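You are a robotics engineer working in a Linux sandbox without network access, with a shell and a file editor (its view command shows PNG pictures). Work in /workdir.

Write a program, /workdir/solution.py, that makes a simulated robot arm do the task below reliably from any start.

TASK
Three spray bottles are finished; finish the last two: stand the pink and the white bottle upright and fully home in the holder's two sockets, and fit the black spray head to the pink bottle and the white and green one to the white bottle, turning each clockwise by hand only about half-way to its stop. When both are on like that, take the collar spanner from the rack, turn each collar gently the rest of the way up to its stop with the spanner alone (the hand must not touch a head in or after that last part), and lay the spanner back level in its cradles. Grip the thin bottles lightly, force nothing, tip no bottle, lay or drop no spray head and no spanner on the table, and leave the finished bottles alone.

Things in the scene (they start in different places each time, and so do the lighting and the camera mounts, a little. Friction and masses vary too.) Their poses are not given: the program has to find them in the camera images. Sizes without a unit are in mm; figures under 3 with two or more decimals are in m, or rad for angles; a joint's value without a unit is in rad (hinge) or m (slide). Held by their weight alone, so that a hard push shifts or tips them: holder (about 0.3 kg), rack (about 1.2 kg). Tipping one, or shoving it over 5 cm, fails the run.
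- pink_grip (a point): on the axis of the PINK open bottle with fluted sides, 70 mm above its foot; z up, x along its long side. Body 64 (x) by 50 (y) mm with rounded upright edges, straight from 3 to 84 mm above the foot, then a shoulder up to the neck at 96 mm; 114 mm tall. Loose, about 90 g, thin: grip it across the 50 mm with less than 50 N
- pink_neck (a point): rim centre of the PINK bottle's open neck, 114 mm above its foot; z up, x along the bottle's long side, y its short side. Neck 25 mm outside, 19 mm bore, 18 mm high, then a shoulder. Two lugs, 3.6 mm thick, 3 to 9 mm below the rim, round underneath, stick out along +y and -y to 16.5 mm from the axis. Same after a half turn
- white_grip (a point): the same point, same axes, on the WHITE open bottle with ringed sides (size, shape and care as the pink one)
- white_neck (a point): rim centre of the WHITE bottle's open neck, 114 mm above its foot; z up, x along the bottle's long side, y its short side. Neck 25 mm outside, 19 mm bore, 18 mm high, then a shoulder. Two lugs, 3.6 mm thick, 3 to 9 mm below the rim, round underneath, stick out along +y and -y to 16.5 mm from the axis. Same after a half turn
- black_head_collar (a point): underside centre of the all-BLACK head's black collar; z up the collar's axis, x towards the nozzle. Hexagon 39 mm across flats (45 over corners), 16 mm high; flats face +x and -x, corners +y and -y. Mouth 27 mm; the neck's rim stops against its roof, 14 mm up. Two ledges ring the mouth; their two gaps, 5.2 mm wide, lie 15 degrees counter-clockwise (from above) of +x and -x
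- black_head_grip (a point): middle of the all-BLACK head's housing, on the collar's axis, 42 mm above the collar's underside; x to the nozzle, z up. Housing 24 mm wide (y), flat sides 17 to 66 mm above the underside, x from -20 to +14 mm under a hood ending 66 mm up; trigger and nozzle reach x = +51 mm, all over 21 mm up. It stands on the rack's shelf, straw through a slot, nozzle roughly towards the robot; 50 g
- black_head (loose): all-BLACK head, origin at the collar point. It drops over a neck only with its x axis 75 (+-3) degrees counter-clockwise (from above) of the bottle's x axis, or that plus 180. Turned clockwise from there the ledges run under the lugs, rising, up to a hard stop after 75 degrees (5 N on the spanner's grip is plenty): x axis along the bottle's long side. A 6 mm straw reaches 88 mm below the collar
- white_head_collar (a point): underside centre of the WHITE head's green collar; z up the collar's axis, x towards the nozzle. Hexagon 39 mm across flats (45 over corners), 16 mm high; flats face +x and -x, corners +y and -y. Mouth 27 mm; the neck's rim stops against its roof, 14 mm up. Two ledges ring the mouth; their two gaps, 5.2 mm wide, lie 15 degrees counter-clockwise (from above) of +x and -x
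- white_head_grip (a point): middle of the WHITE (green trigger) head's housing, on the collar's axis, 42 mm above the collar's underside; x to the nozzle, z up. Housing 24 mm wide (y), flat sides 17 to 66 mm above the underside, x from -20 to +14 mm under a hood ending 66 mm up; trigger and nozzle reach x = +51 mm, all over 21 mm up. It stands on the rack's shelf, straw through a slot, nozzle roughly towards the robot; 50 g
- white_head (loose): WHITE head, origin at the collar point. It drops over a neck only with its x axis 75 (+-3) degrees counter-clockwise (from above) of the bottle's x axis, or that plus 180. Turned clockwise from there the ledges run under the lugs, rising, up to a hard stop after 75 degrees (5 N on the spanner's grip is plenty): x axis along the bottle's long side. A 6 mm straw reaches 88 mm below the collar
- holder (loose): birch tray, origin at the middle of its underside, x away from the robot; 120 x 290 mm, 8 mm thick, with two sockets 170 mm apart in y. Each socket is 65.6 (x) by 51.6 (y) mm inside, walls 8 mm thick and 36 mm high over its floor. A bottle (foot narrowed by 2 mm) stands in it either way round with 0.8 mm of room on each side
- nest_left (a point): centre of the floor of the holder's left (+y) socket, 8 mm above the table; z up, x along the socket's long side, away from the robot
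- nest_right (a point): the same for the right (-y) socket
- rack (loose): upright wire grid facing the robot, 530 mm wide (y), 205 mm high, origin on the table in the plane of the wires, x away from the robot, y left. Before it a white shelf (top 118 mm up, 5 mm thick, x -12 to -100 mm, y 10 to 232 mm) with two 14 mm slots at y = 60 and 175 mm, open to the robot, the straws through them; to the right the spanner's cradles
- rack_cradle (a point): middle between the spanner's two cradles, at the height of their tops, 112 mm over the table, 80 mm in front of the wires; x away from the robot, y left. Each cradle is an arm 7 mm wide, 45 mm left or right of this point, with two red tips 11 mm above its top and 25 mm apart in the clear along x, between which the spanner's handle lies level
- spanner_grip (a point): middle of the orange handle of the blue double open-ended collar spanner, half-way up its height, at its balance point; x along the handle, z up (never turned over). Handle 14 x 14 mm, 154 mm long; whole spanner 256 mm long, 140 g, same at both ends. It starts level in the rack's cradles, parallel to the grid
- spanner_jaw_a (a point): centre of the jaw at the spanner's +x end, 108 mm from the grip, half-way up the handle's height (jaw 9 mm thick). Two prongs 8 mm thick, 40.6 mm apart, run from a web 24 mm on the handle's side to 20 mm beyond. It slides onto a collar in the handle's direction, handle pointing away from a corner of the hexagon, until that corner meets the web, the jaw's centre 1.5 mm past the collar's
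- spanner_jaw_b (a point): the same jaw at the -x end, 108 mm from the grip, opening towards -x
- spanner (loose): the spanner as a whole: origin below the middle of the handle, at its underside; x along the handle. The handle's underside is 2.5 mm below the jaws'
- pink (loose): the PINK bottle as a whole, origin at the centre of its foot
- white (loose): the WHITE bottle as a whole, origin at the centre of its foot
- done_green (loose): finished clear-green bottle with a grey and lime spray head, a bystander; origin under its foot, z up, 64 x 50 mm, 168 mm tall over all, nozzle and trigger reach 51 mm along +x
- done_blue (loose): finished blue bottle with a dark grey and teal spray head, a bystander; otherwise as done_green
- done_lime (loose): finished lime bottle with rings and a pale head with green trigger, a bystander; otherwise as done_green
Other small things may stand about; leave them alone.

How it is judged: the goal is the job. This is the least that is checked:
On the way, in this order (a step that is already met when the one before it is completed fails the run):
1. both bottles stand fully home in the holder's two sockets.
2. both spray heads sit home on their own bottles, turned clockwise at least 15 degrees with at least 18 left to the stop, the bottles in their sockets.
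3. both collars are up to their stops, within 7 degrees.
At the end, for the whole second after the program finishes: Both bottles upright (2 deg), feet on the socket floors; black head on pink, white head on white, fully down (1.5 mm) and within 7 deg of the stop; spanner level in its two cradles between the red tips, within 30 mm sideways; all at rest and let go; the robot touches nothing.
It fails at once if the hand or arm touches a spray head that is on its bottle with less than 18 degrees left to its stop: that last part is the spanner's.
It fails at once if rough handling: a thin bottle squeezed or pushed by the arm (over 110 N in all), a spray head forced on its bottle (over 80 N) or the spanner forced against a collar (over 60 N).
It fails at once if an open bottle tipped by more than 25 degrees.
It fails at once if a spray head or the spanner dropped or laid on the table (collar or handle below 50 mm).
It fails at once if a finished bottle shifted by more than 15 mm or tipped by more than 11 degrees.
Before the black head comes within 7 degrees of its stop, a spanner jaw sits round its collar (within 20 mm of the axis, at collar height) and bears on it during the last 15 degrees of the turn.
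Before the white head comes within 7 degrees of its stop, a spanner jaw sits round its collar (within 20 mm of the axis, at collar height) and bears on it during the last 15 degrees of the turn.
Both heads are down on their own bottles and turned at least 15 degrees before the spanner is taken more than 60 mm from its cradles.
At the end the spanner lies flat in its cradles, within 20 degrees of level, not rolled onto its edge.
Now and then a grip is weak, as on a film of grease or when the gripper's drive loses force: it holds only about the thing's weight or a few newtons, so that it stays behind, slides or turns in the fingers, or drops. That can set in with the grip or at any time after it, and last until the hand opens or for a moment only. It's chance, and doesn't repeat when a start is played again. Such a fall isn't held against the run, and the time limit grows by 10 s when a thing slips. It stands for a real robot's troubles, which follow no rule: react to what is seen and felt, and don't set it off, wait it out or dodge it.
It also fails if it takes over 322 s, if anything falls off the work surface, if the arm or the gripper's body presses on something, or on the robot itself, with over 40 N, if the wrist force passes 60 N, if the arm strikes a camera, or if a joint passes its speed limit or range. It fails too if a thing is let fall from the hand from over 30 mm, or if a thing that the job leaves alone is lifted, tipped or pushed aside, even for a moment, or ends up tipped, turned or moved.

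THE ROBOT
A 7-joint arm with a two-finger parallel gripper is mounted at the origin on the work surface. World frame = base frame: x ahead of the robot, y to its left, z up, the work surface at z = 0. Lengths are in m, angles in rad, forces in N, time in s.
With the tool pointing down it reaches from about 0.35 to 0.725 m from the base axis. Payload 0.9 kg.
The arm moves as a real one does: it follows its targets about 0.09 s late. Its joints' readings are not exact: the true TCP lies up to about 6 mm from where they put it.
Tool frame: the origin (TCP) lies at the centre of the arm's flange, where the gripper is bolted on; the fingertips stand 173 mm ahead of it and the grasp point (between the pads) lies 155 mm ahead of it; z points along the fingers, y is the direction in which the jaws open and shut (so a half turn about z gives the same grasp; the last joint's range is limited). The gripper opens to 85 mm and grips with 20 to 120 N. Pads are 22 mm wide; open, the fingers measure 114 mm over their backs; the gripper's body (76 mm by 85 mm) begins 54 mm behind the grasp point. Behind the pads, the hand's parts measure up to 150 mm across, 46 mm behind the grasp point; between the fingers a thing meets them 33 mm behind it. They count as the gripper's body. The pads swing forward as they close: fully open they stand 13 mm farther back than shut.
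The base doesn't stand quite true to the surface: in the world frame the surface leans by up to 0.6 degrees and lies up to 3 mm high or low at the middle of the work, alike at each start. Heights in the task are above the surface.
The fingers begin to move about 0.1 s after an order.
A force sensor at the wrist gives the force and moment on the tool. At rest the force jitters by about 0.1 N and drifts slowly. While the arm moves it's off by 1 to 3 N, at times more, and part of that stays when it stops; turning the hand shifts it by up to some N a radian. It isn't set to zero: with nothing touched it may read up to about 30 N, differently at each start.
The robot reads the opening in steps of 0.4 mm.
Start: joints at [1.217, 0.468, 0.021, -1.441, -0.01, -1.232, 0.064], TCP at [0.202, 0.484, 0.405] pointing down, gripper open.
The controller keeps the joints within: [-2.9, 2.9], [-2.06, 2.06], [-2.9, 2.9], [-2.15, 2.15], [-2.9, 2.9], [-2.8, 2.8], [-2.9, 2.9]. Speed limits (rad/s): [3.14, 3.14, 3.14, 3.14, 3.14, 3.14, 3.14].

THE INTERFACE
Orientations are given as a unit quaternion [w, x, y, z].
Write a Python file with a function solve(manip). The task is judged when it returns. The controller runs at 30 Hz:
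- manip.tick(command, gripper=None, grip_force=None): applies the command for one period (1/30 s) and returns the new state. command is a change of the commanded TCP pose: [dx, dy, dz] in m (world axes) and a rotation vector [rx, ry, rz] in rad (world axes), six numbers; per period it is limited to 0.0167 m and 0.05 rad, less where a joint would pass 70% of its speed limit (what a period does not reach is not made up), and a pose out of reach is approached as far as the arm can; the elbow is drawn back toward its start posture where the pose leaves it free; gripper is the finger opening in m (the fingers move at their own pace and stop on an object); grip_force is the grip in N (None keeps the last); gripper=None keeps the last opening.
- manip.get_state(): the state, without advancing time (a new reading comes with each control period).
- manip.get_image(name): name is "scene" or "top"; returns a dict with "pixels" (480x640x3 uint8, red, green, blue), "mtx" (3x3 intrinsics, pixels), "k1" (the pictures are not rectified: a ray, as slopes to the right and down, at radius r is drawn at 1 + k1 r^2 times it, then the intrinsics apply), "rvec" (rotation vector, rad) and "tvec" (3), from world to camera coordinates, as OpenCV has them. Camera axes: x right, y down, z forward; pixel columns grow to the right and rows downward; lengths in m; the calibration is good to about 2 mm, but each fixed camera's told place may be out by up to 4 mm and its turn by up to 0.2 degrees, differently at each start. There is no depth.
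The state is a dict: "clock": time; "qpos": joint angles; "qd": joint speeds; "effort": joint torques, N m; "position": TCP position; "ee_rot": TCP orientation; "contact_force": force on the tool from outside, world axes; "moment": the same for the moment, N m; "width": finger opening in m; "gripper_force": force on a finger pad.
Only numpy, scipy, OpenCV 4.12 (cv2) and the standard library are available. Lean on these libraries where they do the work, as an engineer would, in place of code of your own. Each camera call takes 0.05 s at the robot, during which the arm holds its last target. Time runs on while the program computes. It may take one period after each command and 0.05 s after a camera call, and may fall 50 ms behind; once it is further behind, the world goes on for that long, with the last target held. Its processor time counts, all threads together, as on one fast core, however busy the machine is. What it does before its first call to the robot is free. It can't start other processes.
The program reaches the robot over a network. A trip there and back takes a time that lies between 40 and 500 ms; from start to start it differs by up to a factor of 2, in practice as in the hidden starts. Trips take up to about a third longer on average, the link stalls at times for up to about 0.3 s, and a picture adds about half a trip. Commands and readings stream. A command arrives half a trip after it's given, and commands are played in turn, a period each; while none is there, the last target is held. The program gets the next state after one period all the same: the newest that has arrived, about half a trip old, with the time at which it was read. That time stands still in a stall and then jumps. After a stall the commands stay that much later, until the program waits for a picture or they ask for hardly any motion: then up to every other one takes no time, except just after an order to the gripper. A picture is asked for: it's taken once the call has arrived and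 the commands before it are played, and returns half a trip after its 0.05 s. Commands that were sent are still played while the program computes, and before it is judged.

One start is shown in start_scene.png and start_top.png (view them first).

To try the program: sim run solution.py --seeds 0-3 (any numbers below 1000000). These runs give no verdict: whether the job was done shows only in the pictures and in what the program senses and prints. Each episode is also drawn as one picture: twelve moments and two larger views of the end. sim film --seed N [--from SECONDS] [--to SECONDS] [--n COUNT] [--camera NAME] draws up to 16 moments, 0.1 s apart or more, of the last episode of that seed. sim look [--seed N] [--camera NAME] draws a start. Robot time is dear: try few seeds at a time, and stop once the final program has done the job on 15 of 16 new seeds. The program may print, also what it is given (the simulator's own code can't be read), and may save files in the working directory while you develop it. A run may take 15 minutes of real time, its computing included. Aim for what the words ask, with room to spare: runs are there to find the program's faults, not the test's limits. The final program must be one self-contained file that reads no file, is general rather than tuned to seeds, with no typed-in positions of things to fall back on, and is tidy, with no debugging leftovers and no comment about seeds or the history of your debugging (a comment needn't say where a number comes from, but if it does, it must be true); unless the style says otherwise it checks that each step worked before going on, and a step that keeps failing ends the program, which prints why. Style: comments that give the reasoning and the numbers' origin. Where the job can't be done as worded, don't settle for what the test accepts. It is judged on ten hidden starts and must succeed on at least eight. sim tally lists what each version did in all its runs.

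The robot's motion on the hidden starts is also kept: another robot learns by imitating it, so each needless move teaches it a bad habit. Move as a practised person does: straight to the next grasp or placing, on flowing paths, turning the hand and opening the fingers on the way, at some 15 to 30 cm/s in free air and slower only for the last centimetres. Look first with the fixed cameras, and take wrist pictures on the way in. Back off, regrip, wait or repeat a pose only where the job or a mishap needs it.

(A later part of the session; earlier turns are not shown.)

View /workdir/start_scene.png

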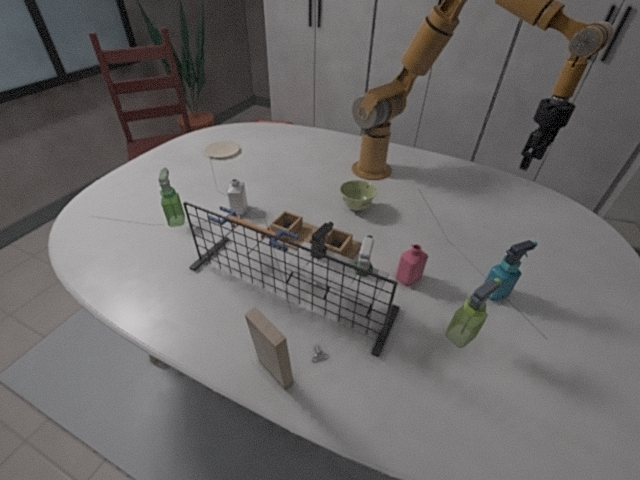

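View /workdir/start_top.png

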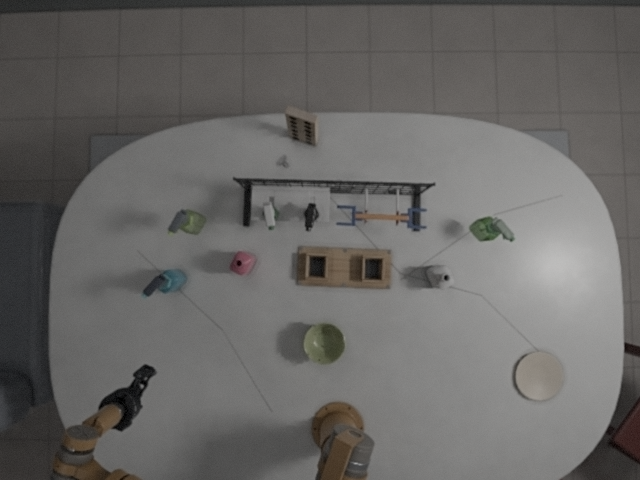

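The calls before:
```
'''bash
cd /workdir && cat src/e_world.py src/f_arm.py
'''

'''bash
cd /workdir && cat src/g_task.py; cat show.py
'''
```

```text
# ---------------------------------------------------------------- what is known of the cell

class Belief:
    """Extended Kalman filter over named groups of numbers."""

    def __init__(self):
        self.mean, self.cov, self.slots = np.zeros(0), np.zeros((0, 0)), {}

    def __getitem__(self, name):
        return self.mean[self.slots[name]]

    def reset(self, name, mean, sigma):
        if name not in self.slots:
            self.slots[name] = len(self.mean) + np.arange(len(mean))
            self.mean, self.cov = np.pad(self.mean, (0, len(mean))), np.pad(self.cov, (0, len(mean)))
        self.assign(name, lambda: np.array(mean, float), [], sigma)

    def loosen(self, name, sigma):
        self.cov[self.slots[name], self.slots[name]] += np.square(sigma)

    def linearise(self, function, names):
        value = function()
        jacobian = np.zeros((len(value), len(self.mean)))
        for k in (k for name in names for k in self.slots[name]):
            self.mean[k] += 1e-6
            jacobian[:, k] = (function() - value) / 1e-6
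            self.mean[k] -= 1e-6
        return value, jacobian

    def assign(self, name, function, names, sigma):
        """Replace a group by a function of the named groups, give or take sigma."""
        change = np.eye(len(self.mean))
        self.mean[self.slots[name]], change[self.slots[name]] = self.linearise(function, names)
        self.cov = change @ self.cov @ change.T
        self.loosen(name, sigma)

    def sigma(self, function, names):
        jacobian = self.linearise(function, names)[1]
        return np.sqrt(np.diag(jacobian @ self.cov @ jacobian.T))

    def fuse(self, function, names, measured, noise, gate):
        """Take in a measurement, unless it lies more than `gate` standard deviations from the expected."""
        expected, jacobian = self.linearise(function, names)
        weight = np.linalg.inv(jacobian @ self.cov @ jacobian.T + noise)
        surprise = measured - expected
        self.last = surprise, np.sqrt(surprise @ weight @ surprise)
        if surprise @ weight @ surprise > gate ** 2:
            return False
        gain = self.cov @ jacobian.T @ weight
        self.mean += gain @ surprise
        self.cov -= gain @ jacobian @ self.cov
        self.cov = (self.cov + self.cov.T) / 2
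        return True


# Calibration that is alike at every start, from a joint fit of many pictures of the hand and the things.
JOINT_OFFSETS = np.array([5.2, -4.3, 1.1, 0.1, -0.9, 1.7, 0.0]) * 1e-3
TABLE = 0.0022, -0.0092, -0.0024        # height at TABLE_MIDDLE, lean about x, lean about y
TABLE_MIDDLE = np.array([0.5, 0.0, 0.0])


def spread(across, height, lean, yaw):
    """Standard deviations of pose coordinates, from mm and degrees."""
    return np.array([across * MM, across * MM, height * MM, lean * DEG, lean * DEG, yaw * DEG])


class World:
    """Poses of the hand and the things over the table, estimated together with the cameras' and joints' errors.

    The fits have about 1 mm of room while cameras and arm are out by several; seeing hand and things in the
    same pictures makes those errors cancel. Each thing's pose is kept relative to what carries it: the table
    (None), the hand or another thing."""

    def __init__(self):
        self.belief, self.carrier = Belief(), {}
        self.belief.reset("joints", JOINT_OFFSETS, 0.5e-3)
        self.belief.reset("table", TABLE, [0.4 * MM, 0.5e-3, 1e-3])
        for camera in LENS:
            self.belief.reset(camera, np.zeros(6), [2 * MM] * 3 + [0.1 * DEG] * 3)

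    def table(self):
        height, *lean = self.belief["table"]
        return frame(TABLE_MIDDLE + height * UP, (*lean, 0)) @ frame(-TABLE_MIDDLE)

    def own(self, name):
        return pose_from(self.belief[name])

    def pose(self, name, q=None):
        """Pose over the table of a thing or of the grasp point ("hand"), which needs the joints' readings."""
        if name is None:
            return np.eye(4)
        if name == "hand":
            return inverse(self.table()) @ link_frames(q + self.belief["joints"])[-1] @ GRIP
        return self.pose(self.carrier[name], q) @ self.own(name)

    def groups(self, name):
        """The numbers on which a pose depends."""
        return [] if name is None else ["joints", "table"] if name == "hand" else [name] + self.groups(self.carrier[name])

    def view(self, picture):
        """From the table's frame to the camera's."""
        error = self.belief[picture.name]
        return frame(error[:3], error[3:]) @ picture.told @ self.table()

    def pixel(self, picture, point):
        return picture.project(apply(self.view(picture), point))

    def put(self, name, position, yaw, sigma, carrier=None):
        self.carrier[name] = carrier
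        self.belief.reset(name, [*position, 0, 0, yaw], sigma)

    def hand_over(self, name, carrier, q, fixed, sigma):
        """Give a thing a new carrier, whose touch sets the coordinates listed in `fixed` (index: value)."""
        def relative():
            return inverse(self.pose(carrier, q)) @ self.pose(name, q)
        yaw = yaw_of(relative())

        def settled():
            return np.array([fixed.get(k, c) for k, c in enumerate(coordinates(relative(), yaw))], float)
        self.belief.assign(name, settled, set(self.groups(name) + self.groups(carrier)), sigma)
        self.carrier[name] = carrier

    def confine(self, name, indices, values, sigma):
        """Take in that a fit holds some of a thing's coordinates near the given values."""
        self.belief.fuse(lambda: self.belief[name][indices], [name], values, np.diag(np.square(sigma)), np.inf)

    def allow_slip(self, name, along, down, pitch):
        """A held thing may have slid and turned between the pads (standard deviations in mm and degrees)."""
        self.belief.reset("slip", np.zeros(6), [along * MM, 0, down * MM, 0, pitch * DEG, 0])
        self.belief.assign(name, lambda: coordinates(pose_from(self.belief["slip"]) @ self.own(name), self.belief[name][5]),
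                           [name, "slip"], np.zeros(6))

    def look_of(self, name, picture):
        """What to fit: the shape, the axis about which it may have turned, and the fit's scatter in pixels."""
        if name == "hand":
            return hand_shape(round(picture.opening / MM)), None, 0.2 if picture.name == "top" else 0.1
        shape, carrier = SHAPES[name], self.carrier[name]
        if carrier == "hand":       # it can only turn about the jaws' axis, and much of it is hidden
            return (HEAD_AND_STRAW, ACROSS, 0.15) if shape is HEAD else (shape, ACROSS, 0.35)
        if shape is BOTTLE and carrier is not None:
            return NECK, None, 0.15
        return shape, None if shape is SOCKET else UP, 0.12

    def screens(self, name, picture):
        """Shapes, with poses in the camera's frame, that may hide part of the named thing."""
        view, links = self.view(picture), link_frames(picture.q + self.belief["joints"])
        others = [other for other in SHAPES if other in self.carrier and other not in self.groups(name)]
        found = [(SHAPES[other], view @ self.pose(other, picture.q)) for other in others]
        found += [(shape, view @ inverse(self.table()) @ links[k]) for k, shape in ARM_LINKS.items()]
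        if name != "hand":
            found.append((self.look_of("hand", picture)[0], view @ self.pose("hand", picture.q)))
        return found

    def see(self, picture, name, gate=4.5):
        """Fit a thing's shape to a picture, searching as widely as its pose is in doubt, and take the result in.

        Returns the fit's quality, or 0 if there is no good fit within the gate."""
        shape, axis, scatter = self.look_of(name, picture)
        groups = {picture.name, "table", *self.groups(name)}
        for first in (True, False):
            start = self.pose(name, picture.q)

            def expected():
                pose = self.pose(name, picture.q)
                turn = [] if axis is None else [turn_of(inverse(start) @ pose) @ axis]
                return np.r_[self.pixel(picture, apply(pose, shape.centre)), turn]
            doubt = 2.5 * self.belief.sigma(expected, groups)
            steps = round(doubt[2:].sum() / (8 * DEG))
            match = Match(picture, shape, self.view(picture) @ start, int(np.clip(doubt[:2].max() + 1, 3, 12)),
                          axis, np.arange(-steps, steps + 1) * 8 * DEG, self.screens(name, picture))
            measured = np.r_[match.pixel, match.turn][:len(doubt)]
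            # The fit's own error estimate counts neighbouring pixels as independent, hence the factor.
            noise = 12 * match.cov + np.diag(np.square([scatter, scatter, 0.3 * DEG][:len(doubt)]))
            # A fit that started far off saw the shape from the wrong angle: it only leads to a second one.
            rough = first and np.any(np.abs(measured - expected()) > [2, 2, 3 * DEG][:len(doubt)])
            self.belief.last = np.zeros(2), -1
            taken = match.good and self.belief.fuse(expected, groups, measured, noise * (25 if rough else 1), gate)
            trace(self, picture, name, match, start, taken)
            if not taken:
                return 0.0
            if not rough:
                return match.quality


# ---------------------------------------------------------------- moving

PERIOD = 1 / 30
START_JOINTS = [1.217, 0.468, 0.021, -1.441, -0.01, -1.232, 0.064]
FAST, TURN_SPEED = 0.27, 1.2        # m/s and rad/s in free air
# A reading answers a command some 0.4 s later and contact builds up 10 to 15 N per mm. Where contact may come,
# the hand therefore creeps, and the command leads the last reading by no more than LEAD.
CREEP, LEAD = 0.005, 1.5 * MM
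ACCELERATION = 0.3
NO_TOOL = np.eye(4)


class Mishap(Exception):
    """A step went wrong in a way that another try may put right."""


def wrench_of(states):
    return np.array([np.r_[s["contact_force"], s["moment"]] for s in states])


class Arm:
    """Moves the hand in the table's frame, making up for the joints' errors as the world estimates them."""

    def __init__(self, manip, world):
        self.manip, self.world = manip, world
        self.history = [manip.get_state()]
        self.command = link_frames(START_JOINTS)[-1]
        self.opening = self.grip_force = None
        self.held_width = None          # while something is gripped
        self.slipped = False            # the grip has been weak since this was last cleared
        self.zero = np.zeros(6)

    @property
    def state(self):
        return self.history[-1]

    def record(self, state):
        if state["clock"] > self.state["clock"]:
            self.history = self.history[-90:] + [state]
        self.slipped |= self.weak()

    def weak(self):
        return self.held_width is not None and self.state["gripper_force"] < 0.7 * self.grip_force

    def tick(self, change=np.zeros(6)):
        self.record(self.manip.tick(change, self.opening, self.grip_force))
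        if self.held_width is not None and (self.state["width"] < self.held_width - 5 * MM
                                            or max(s["gripper_force"] for s in self.history[-4:]) < 0.05):
            self.held_width = None
            raise Mishap("it has slipped out of the fingers")

    def wait(self, seconds):
        for _ in range(round(seconds / PERIOD)):
            self.tick()

    def picture(self, name):
        """A picture with the joints' readings at its moment, about a third of the call's time before the call returns."""
        image, before = self.manip.get_image(name), self.state["clock"]
        self.record(self.manip.get_state())
        picture = Picture(name, image)
        picture.q = self.state["qpos"] - self.state["qd"] * min((self.state["clock"] - before) / 3, 0.15)
        picture.opening = self.state["width"]
        flange = link_frames(self.state["qpos"])[-1]
        if np.linalg.norm(apply(flange, GRIP[:3, 3]) - apply(self.command, GRIP[:3, 3])) > 4 * MM > 0.3 * np.abs(self.state["qd"]).max():
            note('resync', (flange - self.command)[:3, 3] * 1e3)
            self.command = flange       # the controller has cut a command short, as it does at the edge of its reach
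        return picture

    def grip(self, width, force):
        """Close on a thing; returns the joints' readings as the pads met it, or None if they got no firm hold.

        The order stops 8 mm short of the thing's width, so that a lost thing shows but is not pinched anew."""
        self.opening, self.grip_force = width - 8 * MM, force
        touch = None
        for _ in range(45):
            self.tick()
            if touch is None and self.state["gripper_force"] > 3:
                touch = self.state["qpos"]
            if self.state["gripper_force"] > 0.8 * force and abs(self.state["width"] - width) < 3 * MM:
                self.held_width, self.slipped = self.state["width"], False
                return touch
        return None

    def let_go(self, opening):
        self.opening, self.held_width = opening, None
        self.wait(0.25)

    def error(self):
        """(shift, rotation) from the flange pose that the joints report to the true one."""
        q = self.state["qpos"]
        told, true = link_frames(q)[-1], link_frames(q + self.world.belief["joints"])[-1]
        return true[:3, 3] - told[:3, 3], true[:3, :3] @ told[:3, :3].T

    def actual(self, tool=NO_TOOL):
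        """Where the last reading puts the grasp point, or a frame `tool` fixed to it."""
        return self.world.pose("hand", self.state["qpos"]) @ tool

    def target(self, tool=NO_TOOL):
        """Where the commands so far put it."""
        shift, rotation = self.error()
        flange = frame(self.command[:3, 3] + shift)
        flange[:3, :3] = rotation @ self.command[:3, :3]
        return inverse(self.world.table()) @ flange @ GRIP @ tool

    def step(self, pose, tool):
        shift, rotation = self.error()
        flange = self.world.table() @ pose @ inverse(GRIP @ tool)
        flange[:3, 3] -= shift
        flange[:3, :3] = rotation.T @ flange[:3, :3]
        change = np.r_[flange[:3, 3] - self.command[:3, 3], turn_of(flange @ inverse(self.command))]
        self.command = flange
        self.tick(change)

    def move(self, *legs, tool=NO_TOOL, smooth=0.45, stop=None, opening=None):
        """One flowing motion through legs of (pose, speed[, turn speed]), corners rounded over `smooth` seconds.

        Ends early, returning False, once stop() is true. `opening` is (leg, width): set the fingers from that leg on."""
        points, times = [coordinates(self.target(tool))], [0.0]
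        for pose, speed, *turn_speed in legs:
            points.append(coordinates(pose, points[-1][5]))
            change = points[-1] - points[-2]
            times.append(times[-1] + max(np.linalg.norm(change[:3]) / speed, 1e-3,
                                         np.linalg.norm(change[3:]) / (turn_speed or [TURN_SPEED])[0]))
        kernel = np.hanning(round(smooth / PERIOD) + 2)[1:-1]
        clock = np.arange(2 - len(kernel), np.ceil(times[-1] / PERIOD) + len(kernel)) * PERIOD
        path = [np.convolve(np.interp(clock, times, c), kernel / kernel.sum(), "valid") for c in np.transpose(points)]
        for count, point in enumerate(np.transpose(path)):
            if opening and count * PERIOD - smooth / 2 >= times[opening[0]]:
                self.opening = opening[1]
            self.step(pose_from(point), tool)
            if stop and stop():
                return False
        return True

    def wrench(self, count=3):
        """Mean force and moment of the last readings, less the zero."""
        return wrench_of(self.history[-count:]).mean(0) - self.zero

    def tare(self):
        self.zero = wrench_of(self.history[-5:]).mean(0)

    def lower(self, goal, tool, stretches):
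        """Lower `tool` onto `goal` until it is borne up. Each stretch is (speed, from, to): go down to the
        height `from` at that speed, then creep until the readings show that `to` has been passed.

        Returns the height above the goal at which it was borne up, or None if it met nothing."""
        start = coordinates(inverse(goal) @ self.target(tool))
        height, pace, trim = start[2], 0.0, np.zeros(2)
        self.tare()
        for count in range(900):
            now = coordinates(inverse(goal) @ self.actual(tool))
            if now[2] < stretches[-1][2]:
                break
            speed, begin, _ = next(stretch for stretch in stretches if now[2] >= stretch[2])
            creeping = now[2] < begin
            # The force reading is steady at a creep, so that even a thing that slides in a weak grip is felt.
            if self.wrench(2)[2] > (4.0 if not creeping else 0.7 if self.weak() else 2.0):
                return now[2]
            if not creeping:
                self.zero += 0.1 * self.wrench(1)
            if count > 18 and np.abs(self.wrench()[:2]).max() < 1:
                trim = np.clip(trim - now[:2] * PERIOD, -MM, MM)      # the joints' friction leaves some 0.5 mm
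            pace = min(pace + ACCELERATION * PERIOD, speed, CREEP + np.sqrt(ACCELERATION * max(height - begin, 0)))
            ahead = max(height - pace * PERIOD, min(height, min(now[2], begin) - LEAD))
            pace, height = (height - ahead) / PERIOD, ahead
            point = start * (1 + np.cos(np.pi * min(count / 7, 1))) / 2        # lines up as it sets off
            self.step(goal @ pose_from(np.r_[point[:2] + trim, height, point[3:]]), tool)
        return None

    def ease_off(self, tool):
        """Rise from a catch until it bears no more. Returns where it bore, seen from `tool`, in the tool's axes."""
        since, caught = self.state["clock"] - 0.05, self.actual(tool)
        lever = (self.actual(inverse(GRIP)) - caught)[:3, 3]
        # The joints' friction holds the load on until the command has backed off by several mm.
        self.move((raised(self.target(tool), 4 * MM), 0.03), tool=tool, smooth=0.1)
        self.move((raised(self.target(tool), 8 * MM), 0.006), tool=tool, smooth=0.1,
                  stop=lambda: self.wrench(2)[2] < 1 and self.actual(tool)[2, 3] > caught[2, 3] + 0.5 * MM)
        pulse = wrench_of([s for s in self.history if s["clock"] >= since]) - self.zero
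        moment = pulse[:, 2] @ (pulse[:, 3:] + np.cross(lever, pulse[:, :3])) / (pulse[:, 2] @ pulse[:, 2])
        self.wait(0.15)
        note('caught', caught[:3, :3].T @ [-moment[1], moment[0], 0] * 1e3, pulse[:, 2].max())
        return caught[:3, :3].T @ [-moment[1], moment[0], 0]
```

```text
# ---------------------------------------------------------------- the job

HEAD_OF = {"pink": "black head", "white": "white head"}
SOCKET_Y = {"left socket": 0.085, "right socket": -0.085}
COLLAR_HEIGHT = 0.100               # of a head's origin over its bottle's foot, when home
OPEN_ANGLE = 75 * DEG               # of a head from its stop, where it drops over the lugs
AT_STOP = 4.5 * DEG                 # the pictures show that angle to about 1.5 degrees
JAW_REACH = 0.108                   # from the spanner's middle to a jaw's

# height, width, force: where and how each kind of thing is gripped.
# clear: height of the grasp point at which the open fingers pass over it and its neighbours.
# carry: height of its origin on the way: some 25 mm to spare, should it slide down in the fingers.
# slip: how far it tends to go in a weak grip: along the pads and down (mm), and in pitch (degrees).
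Handling = namedtuple("Handling", "height width force clear carry slip")
HANDLING = {BOTTLE: Handling(0.070, 0.050, 28, 0.165, 0.076, (1.5, 12, 2)),
            HEAD: Handling(0.042, 0.024, 45, 0.220, 0.236, (2, 10, 10)),
            SPANNER: Handling(0.007, 0.014, 80, 0.220, 0.197, (5, 8, 8))}


class Job:
    def __init__(self, manip):
        self.world = World()
        self.arm = Arm(manip, self.world)
        self.origin = {}

    # ------------------------------------------------------------ looking

    def locate(self, name, guesses, top, scene, sigma):
        """Take the first (position, yaw) guess from which the thing's shape fits both pictures."""
        for position, yaw in guesses:
            before = self.world.belief.mean.copy(), self.world.belief.cov.copy()
            self.world.put(name, position, yaw, sigma)
            if self.world.see(top, name) and (scene is None or self.world.see(scene, name) > 0.3):
                return True
            if len(before[0]) == len(self.world.belief.mean):
                self.world.belief.mean, self.world.belief.cov = before
        return False

    def bottle_guesses(self, name, top):
        """Open necks of the right colour that are neither in the rack nor far behind the second best."""
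        rack = inverse(self.origin["spanner"])
        return [(foot, 0.0) for foot in spot_bottles(top)[name] if apply(rack, foot)[1] > 0.06][:2]

    def survey(self):
        arm, world = self.arm, self.world
        top, scene = arm.picture("top"), arm.picture("scene")

        def find(name, guesses, across, yaw):
            if not self.locate(name, guesses, top, None, spread(across, 0.2, 0.1, yaw)):
                raise Failure(f"the {name} is not to be seen" if name not in HEAD_OF else f"the {name} bottle is not to be seen")
            self.origin[name] = world.pose(name)
        holder = spot_holder(top)
        if not holder:
            raise Failure("the holder is not to be seen")
        world.put("holder", *holder[0], spread(6, 0.2, 0.1, 2))
        for name, y in SOCKET_Y.items():
            world.put(name, (0, y, SOCKET_FLOOR), 0.0, np.zeros(6), "holder")
            if not world.see(top, name):
                raise Failure(f"the holder's {name} is not to be seen")
        find("spanner", spot_spanner(top, CRADLE_TOP), 8, 1.5)
        for name in HEAD_OF:
            find(name, self.bottle_guesses(name, top), 6, 35)
        cradle = self.origin["spanner"]

        def brightness(slot):
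            hood = world.pixel(top, slot + (-0.01, 0, 0.066))
            return window(top, hood.astype(int) - 2, np.array([5, 5])).mean()
        slots = [apply(cradle, (along, 0, SHELF_TOP - CRADLE_TOP)) for along in SLOTS_FROM_CRADLE]
        for name, slot in zip(("black head", "white head"), sorted(slots, key=brightness)):
            find(name, [(slot, yaw_of(cradle) + np.pi / 2)], 8, 12)
        for name in [*SHAPES, "hand"]:
            world.see(scene, name)
        world.see(top, "hand")
        self.origin = {name: world.pose(name) for name in self.origin}

    def glance(self, picture):
        """Update the hand and what shows of the holder: its empty sockets, open necks and fitted heads."""
        world = self.world
        world.see(picture, "hand")
        showing = [name for name in SHAPES if "holder" in world.groups(name) and name not in world.carrier.values()]
        return {name for name in showing if world.see(picture, name)}

    def inspect(self, name, *wanted):
        """Look how the held thing sits in the fingers and where the wanted things are.

        Returns how far out the held thing's height may be."""
        arm, world = self.arm, self.world
        arm.wait(0.2)
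        scene = arm.picture("scene")
        seen = self.glance(scene)
        if not seen.issuperset(wanted):
            seen |= self.glance(arm.picture("top"))
        doubt = 0.0
        if arm.slipped or not world.see(scene, name, 3.5):
            before = world.belief[name].copy()
            for scale in (1, 2):
                world.allow_slip(name, *np.multiply(HANDLING[SHAPES[name]].slip, scale))
                if world.see(scene, name):
                    break
            else:
                raise Mishap("it is not seen in the fingers")
            note('SLIP', name, arm.slipped, arm.state['gripper_force'], (world.belief[name] - before) / [MM, MM, MM, DEG, DEG, DEG])
            arm.slipped, doubt = False, 2.5 * MM
        if not seen.issuperset(wanted): note('UNSEEN', set(wanted) - seen)
        return doubt

    def to_stop(self, head):
        """Angle that a fitted head has left to turn."""
        return wrap(self.world.belief[head][5] - OPEN_ANGLE / 2, np.pi) + OPEN_ANGLE / 2

    # ------------------------------------------------------------ handling

    def pick(self, name, cameras=()):
        """Go and grip a thing; pictures taken there show where it sits between the pads."""
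        arm, world, how = self.arm, self.world, HANDLING[SHAPES[name]]
        here, thing = arm.target(), world.pose(name)
        # The fingertips reach 18 mm beyond the grasp point and must stay off the table.
        grip = facing(thing @ frame(max(how.height, 0.021 - thing[2, 3]) * UP), here)
        clear = max(how.clear, grip[2, 3] + 0.06)
        legs = [(at_height(here, clear), FAST)] if here[2, 3] < clear else []
        arm.move(*legs, (at_height(grip, clear), FAST), (raised(grip, 0.012), 0.2), (grip, 0.05),
                 opening=(len(legs), how.width + 0.022))
        for _ in range(3):
            q = arm.grip(how.width, how.force)
            pictures = [arm.picture(camera) for camera in cameras] if q is not None else []
            if q is not None and not arm.weak():
                break
            note('REGRIP', arm.state['width'], arm.state['gripper_force'])
            arm.let_go(how.width + 0.016)
            arm.wait(0.35)
        else:
            raise Mishap("the fingers get no firm hold")
        # The pads centre and square the thing between them; along them and in height it stays where it was.
        squared = {1: 0.0, 3: 0.0, 5: np.pi * round(yaw_of(inverse(grip) @ thing) / np.pi)}
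        world.hand_over(name, "hand", q, squared, [0.3 * MM, 0.15 * MM, 0.3 * MM, 0.1 * DEG, 0.2 * DEG, 0.2 * DEG])
        for picture in pictures:
            self.glance(picture)
        note('gripped', name, arm.state['width'], arm.state['gripper_force'], world.belief[name] * 1e3)

    def carry(self, name, goal, hover=None):
        """Lift the held thing straight up, take it over the goal and, if asked, down to a height above it."""
        arm, tool, height = self.arm, self.world.own(name), HANDLING[SHAPES[name]].carry
        legs = [(at_height(arm.target(tool), height), 0.2), (at_height(goal, height), FAST)]
        arm.move(*legs, *([] if hover is None else [(raised(goal, hover), 0.15)]), tool=tool)

    def insert(self, name, home, stretches, doubt, correction):
        """Lower the held thing to home(). Where it catches, ease off, move as correction() says, and go on.

        Returns the pose it came to and whether a firm grip felt it arrive."""
        arm, offset = self.arm, np.eye(4)
        for count in range(7):
            tool, goal = self.world.own(name), home() @ offset
            height = arm.lower(goal, tool, [(speed, high + doubt, low - doubt) for speed, high, low in stretches])
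            note('lowered', name, coordinates(inverse(goal) @ arm.actual(tool)) * 1e3, arm.wrench(), 'weak' * arm.weak(), height is None)
            if height is None or height < 3 * MM + doubt:
                self.world.belief.loosen("holder", spread(0.2 + 0.3 * count, 0, 0, 0.1 + 0.1 * count))
                return at_height(goal, arm.actual(tool)[2, 3]), height is not None and not arm.weak()
            offset = offset @ correction(height, arm.ease_off(tool), count)
            if arm.slipped or height > 0.05:
                arm.slipped = True
                doubt = self.inspect(name)
        raise Mishap("it will not go in")

    def lay_down(self, name, goal, doubt):
        """Lower the held thing onto its place on the table or the rack and let go."""
        arm, world = self.arm, self.world
        tool = world.own(name)
        height = arm.lower(goal, tool, [(0.04, 1.5 * MM + doubt, -3 * MM - doubt)])
        note('laid', coordinates(inverse(goal) @ arm.actual(tool)) * 1e3, arm.wrench())
        if height is not None and height > 4 * MM + doubt:
            arm.ease_off(tool)
            arm.slipped = True
            raise Mishap("it catches above its place")
        world.hand_over(name, None, arm.state["qpos"], {2: goal[2, 3], 3: 0, 4: 0}, spread(2, 0.3, 0.2, 1))
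        arm.let_go(HANDLING[SHAPES[name]].width + 0.02)

    def settle_in(self, name, carrier, height, q=None):
        """A bottle stands in its socket, or a head on its bottle, with 0.8 to 1 mm of room."""
        world = self.world
        world.hand_over(name, carrier, q, {2: height, 3: 0, 4: 0}, spread(0.3, 0.15, 0.15, 0.4))
        note('in', carrier, world.belief[name] * 1e3)
        world.confine(name, [0, 1], [0, 0], [0.5 * MM] * 2)
        if name in HEAD_OF:
            world.confine(name, [5], [np.pi * round(world.belief[name][5] / np.pi)], [1 * DEG])

    # ------------------------------------------------------------ the steps

    def seat(self, name, socket, cameras):
        arm, world = self.arm, self.world
        if world.carrier[name] == socket:
            return
        self.pick(name, cameras)

        def home():
            return facing(world.pose(socket), arm.target(world.own(name)))

        def away(height, side, count):
            """A peg moves away from where it bears, by less than the 1.6 mm that the socket leaves."""
            return frame(-1.0 * MM * np.clip(side / [0.022, 0.017, 1], -1, 1))
        self.carry(name, home())
        doubt = self.inspect(name)
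        # The foot meets the rim 36 mm above the floor, the full body at 32 mm.
        _, felt = self.insert(name, home, [(0.08, 0.037, 0.0308), (0.04, 0.002, -0.003)], doubt, away)
        self.settle_in(name, socket, 0.0, arm.state["qpos"])
        arm.let_go(0.072)
        if not felt:
            raise Mishap("it was not felt to reach the floor")

    def fit(self, bottle):
        arm, world, name = self.arm, self.world, HEAD_OF[bottle]
        on_bottle = world.carrier[name] == bottle
        if on_bottle and self.to_stop(name) < 52 * DEG:
            return
        start = world.pose(name)
        self.pick(name)

        def closed():
            """The head at its stop, the way round that needs the shorter turn of the hand."""
            return facing(world.pose(bottle) @ frame(COLLAR_HEIGHT * UP), start @ level((0, 0, 0), -OPEN_ANGLE / 2))

        def home():
            return closed() @ level((0, 0, 0), OPEN_ANGLE)

        def towards(height, side, count):
            """A cap moves towards where it bears on the rim. Lower down it is on the lugs: try turns either way."""
            if height > 0.05:
                return np.eye(4)
            if height > 0.0125:
                return frame(1.1 * MM * side / np.linalg.norm(side))
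            return level((0, 0, 0), (-1) ** count * min(count + 1, 4) * 2.5 * DEG)
        if on_bottle:
            down, felt = arm.target(world.own(name)), True
        else:
            self.carry(name, home())
            doubt = self.inspect(name, bottle)
            # The straw enters 102 mm above home, the mouth at 14 mm, the ledges pass the lugs from 11 mm.
            straw = [(0.08, 0.103, 0.101)] if doubt else []
            down, felt = self.insert(name, home, straw + [(0.12, 0.0152, 0.0095), (0.03, 0.0015, -0.003)], doubt, towards)
        tool = world.own(name)
        half_way = level(down[:3, 3] + 0.5 * MM * UP, yaw_of(closed()) + OPEN_ANGLE / 2)
        arm.move((raised(down, 0.5 * MM), 0.02), (half_way, 0.02, 0.6), tool=tool, smooth=0.25)
        felt &= not arm.weak()
        arm.let_go(0.046)
        note('turned', arm.wrench())
        world.belief.loosen(bottle, spread(0.4, 0, 0, 0.7))
        self.settle_in(name, bottle, COLLAR_HEIGHT, arm.state["qpos"])
        world.belief.reset(name, np.r_[world.belief[name][:5], yaw_of(inverse(world.pose(bottle)) @ half_way)], spread(0.5, 0.2, 0.2, 1.5))
        if not felt:
            raise Mishap("it was not felt to go home")

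    def tighten(self, bottle):
        """Slide a jaw onto the collar, turn until the stop is felt, and draw it off."""
        arm, world, name = self.arm, self.world, HEAD_OF[bottle]
        # Of the hexagon's corners, take the one from which the handle swings on the holder's outer side, within
        # the arm's reach and clear of the rack: it ends 90 (left) or 210 (right) degrees from straight ahead.
        ending = yaw_of(world.pose("holder")) + (90 if world.carrier[bottle] == "left socket" else 210) * DEG
        corner = wrap(ending + self.to_stop(name) - yaw_of(world.pose(name)))
        corner = 30 * DEG + 60 * DEG * round((corner - 30 * DEG) / (60 * DEG))
        under_nozzle = abs(corner) < 60 * DEG

        def jaw(out, turned=0.0, aside=0.0):
            """Jaw at the collar's mid-height, x along the handle, drawn out from the collar's axis."""
            head = world.pose(name)
            return level(head[:3, 3] + 0.008 * UP, yaw_of(head) + corner - turned) @ frame((out, aside, 0))
        spanner = arm.target(world.own("spanner"))
        end = inverse(spanner) @ facing(spanner, jaw(0)) @ frame((-JAW_REACH, 0, 0.007))
        ready = 0.075 if under_nozzle else 0.045        # the prongs come down clear of hood and nozzle
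        self.carry("spanner", jaw(ready) @ inverse(end), 0.012)
        for _ in range(3):
            self.inspect("spanner", name)
            if arm.weak():
                raise Mishap("the grip on it is too weak to work with")
            tool = world.own("spanner") @ end
            note('standoff', coordinates(inverse(jaw(0)) @ arm.target(tool)) * 1e3, [float(round(self.to_stop(h) / DEG, 1)) for h in HEAD_OF.values()])
            arm.tare()
            # The prongs meet the flats 31 mm out. 0.3 N m at the wrist is about what slides the holder.
            if arm.move((jaw(0.039), 0.08), (jaw(0.024), 0.025), (jaw(0.002), 0.04), tool=tool, smooth=0.3,
                        stop=lambda: np.linalg.norm(arm.wrench()[3:5]) > 0.3):
                break
            note('JAW BLOCKED', arm.wrench())
            arm.move((jaw(ready), 0.06), tool=tool, smooth=0.3)
            world.belief.loosen("holder", spread(4, 0, 0, 2))
            arm.slipped = True
        else:
            raise Mishap("its jaw will not go on the collar")
        remaining = self.to_stop(name)

        def turned():
            return wrap(yaw_of(jaw(0)) - yaw_of(arm.actual(tool)))

        def stop_felt():
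            """The collar runs freely, and the holder gives way at 0.2 N m. The reading drifts as the hand turns."""
            if turned() < remaining + 3 * DEG:
                arm.zero += 0.15 * arm.wrench(1)
            return arm.wrench()[5] > 0.1
        # The play of the jaw on the collar and of the bottle in its socket adds about 9 degrees.
        felt = not arm.move((jaw(0.002, remaining + 5 * DEG), 0.02, 0.5), (jaw(0.002, remaining + 20 * DEG), 0.02, 0.12),
                            tool=tool, smooth=0.3, stop=stop_felt)
        note('stop', felt, (turned() - remaining) / DEG, arm.wrench(), 'weak' * arm.weak())
        slack = turned() - 4 * DEG
        away = jaw(0.064, slack, 0.025) if under_nozzle else jaw(0.043, slack)
        legs = (jaw(0.002, slack), 0.02, 0.3), (jaw(0.038, slack), 0.07), (away, 0.1)
        gained = np.clip(turned() - 9 * DEG, 0, remaining)
        world.belief.assign(name, lambda: world.belief[name] - [0, 0, 0, 0, 0, gained], [name], spread(0.5, 0, 0, 4 if felt else 16))
        world.belief.loosen(bottle, spread(0.4, 0, 0, 0.5))
        world.belief.loosen("holder", spread(2.5, 0, 0, 1.5) * (1 if felt else 3))
        arm.move(*legs, tool=tool, smooth=0.3)

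    def in_cradles(self):
        x, y, z, _, _, yaw = coordinates(inverse(self.origin["spanner"]) @ self.world.pose("spanner"))
        return abs(x) < 0.02 and abs(y) < 0.008 and abs(z) < 0.004 and abs(wrap(yaw, np.pi)) < 8 * DEG

    def use_spanner(self, bottles):
        arm, world = self.arm, self.world
        heads = [HEAD_OF[bottle] for bottle in bottles]

        def loose():
            return [bottle for bottle in bottles if self.to_stop(HEAD_OF[bottle]) > AT_STOP]
        if not loose() and self.in_cradles():
            return
        self.pick("spanner")
        for _ in range(6):
            if loose():
                self.tighten(loose()[0])
                continue
            cradle = facing(self.origin["spanner"], arm.target(world.own("spanner")))
            self.carry("spanner", cradle, 0.03)
            doubt = self.inspect("spanner", *heads)
            if not loose():
                break
        else:
            raise Failure("a collar does not come up to its stop")
        self.lay_down("spanner", cradle, doubt)
        arm.move((raised(arm.target(), 0.1), 0.2))
        scene = arm.picture("scene")
        seen = world.see(scene, "spanner")
        note('end', seen, [float(round(self.to_stop(h) / DEG, 1)) for h in heads], world.belief['joints'] * 1e3, world.belief['table'] * 1e3)
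        if not seen or not self.in_cradles():
            raise Mishap("it is not seen in its cradles")

    # ------------------------------------------------------------ mishaps

    def put_back(self, name):
        """Return the held thing to where it started, to be gripped afresh."""
        goal = facing(self.origin[name], self.arm.target(self.world.own(name))) if SHAPES[name] is not HEAD else self.origin[name]
        self.carry(name, goal, 0.035 if name == "spanner" else None)
        self.lay_down(name, goal, self.inspect(name))

    def find_again(self, name):
        """Take the hand out of both cameras' way and see what has become of a thing and of the holder."""
        arm, world = self.arm, self.world
        arm.let_go(HANDLING[SHAPES[name]].width + 0.02)
        here = arm.target()
        aside = level((0.35, -0.25 * np.sign(self.origin[name][1, 3]), 0.26), wrap(yaw_of(here), np.pi) / 2)
        arm.move((at_height(here, max(here[2, 3], 0.24)), 0.15), (aside, FAST))
        arm.wait(0.2)
        top, scene = arm.picture("top"), arm.picture("scene")
        del world.carrier[name]
        for position, yaw in spot_holder(top)[:1]:
            world.put("holder", position, yaw, spread(5, 0.2, 0.1, 2))
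        self.glance(top)
        self.glance(scene)
        if name in HEAD_OF:
            guesses, sigma = self.bottle_guesses(name, top), spread(6, 12, 0.1, 35)
            places = [(socket, 0.0) for socket in SOCKET_Y if socket not in world.carrier.values()]
        elif name == "spanner":
            guesses, sigma = spot_spanner(top, CRADLE_TOP) + spot_spanner(top, 0.0), spread(8, 4, 0.1, 1.5)
            places = []
        else:
            bottle = next(bottle for bottle, head in HEAD_OF.items() if head == name)
            neck, shelf = world.pose(bottle), self.origin[name]
            guesses = [(shelf[:3, 3], yaw_of(shelf)), (neck[:3, 3] + 0.105 * UP, wrap(yaw_of(neck), np.pi) + np.pi + 55 * DEG)]
            sigma, places = spread(6, 6, 0.1, 15), [(bottle, COLLAR_HEIGHT)]
        if not self.locate(name, guesses, top, scene, sigma):
            raise Failure(f"{name}: it has fallen and does not stand or lie where the hand can take it up again")
        note('FOUND', name, world.belief[name] * 1e3)
        for carrier, height in places:
            if np.abs(apply(inverse(world.pose(carrier)), world.pose(name)[:3, 3]) - height * UP).max() < 4 * MM:
                self.settle_in(name, carrier, height)

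    def persist(self, name, step, *arguments):
        for _ in range(4):
            try:
                return step(*arguments)
            except Mishap as mishap:
                note(f"MISHAP {name}: {mishap}")
            if self.arm.held_width is not None:
                try:
                    self.put_back(name)
                except Mishap as mishap:
                    note(f"MISHAP {name}, being put back: {mishap}")
                    if self.arm.held_width is not None:
                        raise Failure(f"{name}: there is no safe place to let go of it") from None
            self.find_again(name)
        raise Failure(f"{name}: four tries have failed")

    def run(self):
        self.survey()
        left, right = sorted(HEAD_OF, key=lambda name: -self.origin[name][1, 3])
        self.persist(left, self.seat, left, "left socket", ("top", "scene"))
        self.persist(right, self.seat, right, "right socket", ("top",))
        # The inner head goes first, so that no straw has to pass over the other head.
        for bottle in sorted(HEAD_OF, key=lambda name: self.origin[HEAD_OF[name]][1, 3]):
            self.persist(HEAD_OF[bottle], self.fit, bottle)
        self.persist("spanner", self.use_spanner, (right, left))


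def solve(manip):
    try:
        Job(manip).run()
        print("done")
    except Failure as failure:
        print("stopped:", failure)
import pickle,sys,numpy as np,cv2
from plot import plot
np.set_printoptions(precision=2,suppress=True,linewidth=200)
L=pickle.load(open(f'data/r{sys.argv[2]}.pkl','rb'));a=[float(x) for x in sys.argv[3:]]
t0,t1=(a+[0,999])[:2] if len(a)!=1 else (a[0],999)
def sheet(T,fn,W=1900):
    out=np.zeros((9000,W,3),np.uint8);x=y=h=0
    for t in T:
        t=t[:,:W]
        if x+t.shape[1]>W: x=0;y+=h+4;h=0
        out[y:y+t.shape[0],x:x+t.shape[1]]=t;x+=t.shape[1]+4;h=max(h,t.shape[0])
    cv2.imwrite(fn,out[:y+h,:,::-1])
if sys.argv[1]=='f':
    S=[s for s in L['states'] if t0<=s[2]['clock']<=t1];g=lambda k:np.array([s[2][k] for s in S]);t=g('clock')
    P=g('position');v=np.linalg.norm([s[0][:3] for s in S],axis=1)*30
    plot('pics/p.png',t,[('xy',(P-P[-1])[:,:2]*1e3),('z',P[:,2]*1e3),('v',v),('F',g('contact_force')-g('contact_force')[0]),('M',g('moment')-g('moment')[0]),('w',g('width')*1e3),('gf',g('gripper_force'))],H=190)
if sys.argv[1] in'mt':
    T=[]
    for f in L['fits']:
        if t0<=f['t']<=t1:
            print('%.1f %-5s %-10s %d q%.2f d%.1f'%(f['t'],f['cam'],f['name'],f['ok'],f['q'],f['d']),f['su'],f['sd']/np.array([1,1,.01745])[:len(f['sd'])])
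            im=np.hstack([f['seen'],f['synth']]);z=3 if im.shape[1]>110 else 4
            im=cv2.resize((255*(im.clip(0,260)/260)**.5).astype(np.uint8),None,fx=z,fy=z,interpolation=cv2.INTER_NEAREST)
            cv2.putText(im,'%.0f %s'%(f['t'],f['name']),(2,12),0,.45,(255,0,0));T.append(im)
    if sys.argv[1]=='m':sheet(T,'pics/p.png')
if sys.argv[1]=='i':
    T=[]
    for n,im,s in L['pics']:
        if t0<=s['clock']<=t1:
            c=im['pixels'][130:340,190:500] if n=='top' else im['pixels'][110:320,190:500]
            c=cv2.resize((255*(c/210.).clip(0,1)**.8).astype(np.uint8),None,fx=2,fy=2,interpolation=cv2.INTER_CUBIC);cv2.putText(c,'%.1f'%s['clock'],(2,16),0,.6,(255,0,0));T.append(c)
    sheet(T,'pics/p.png')
```

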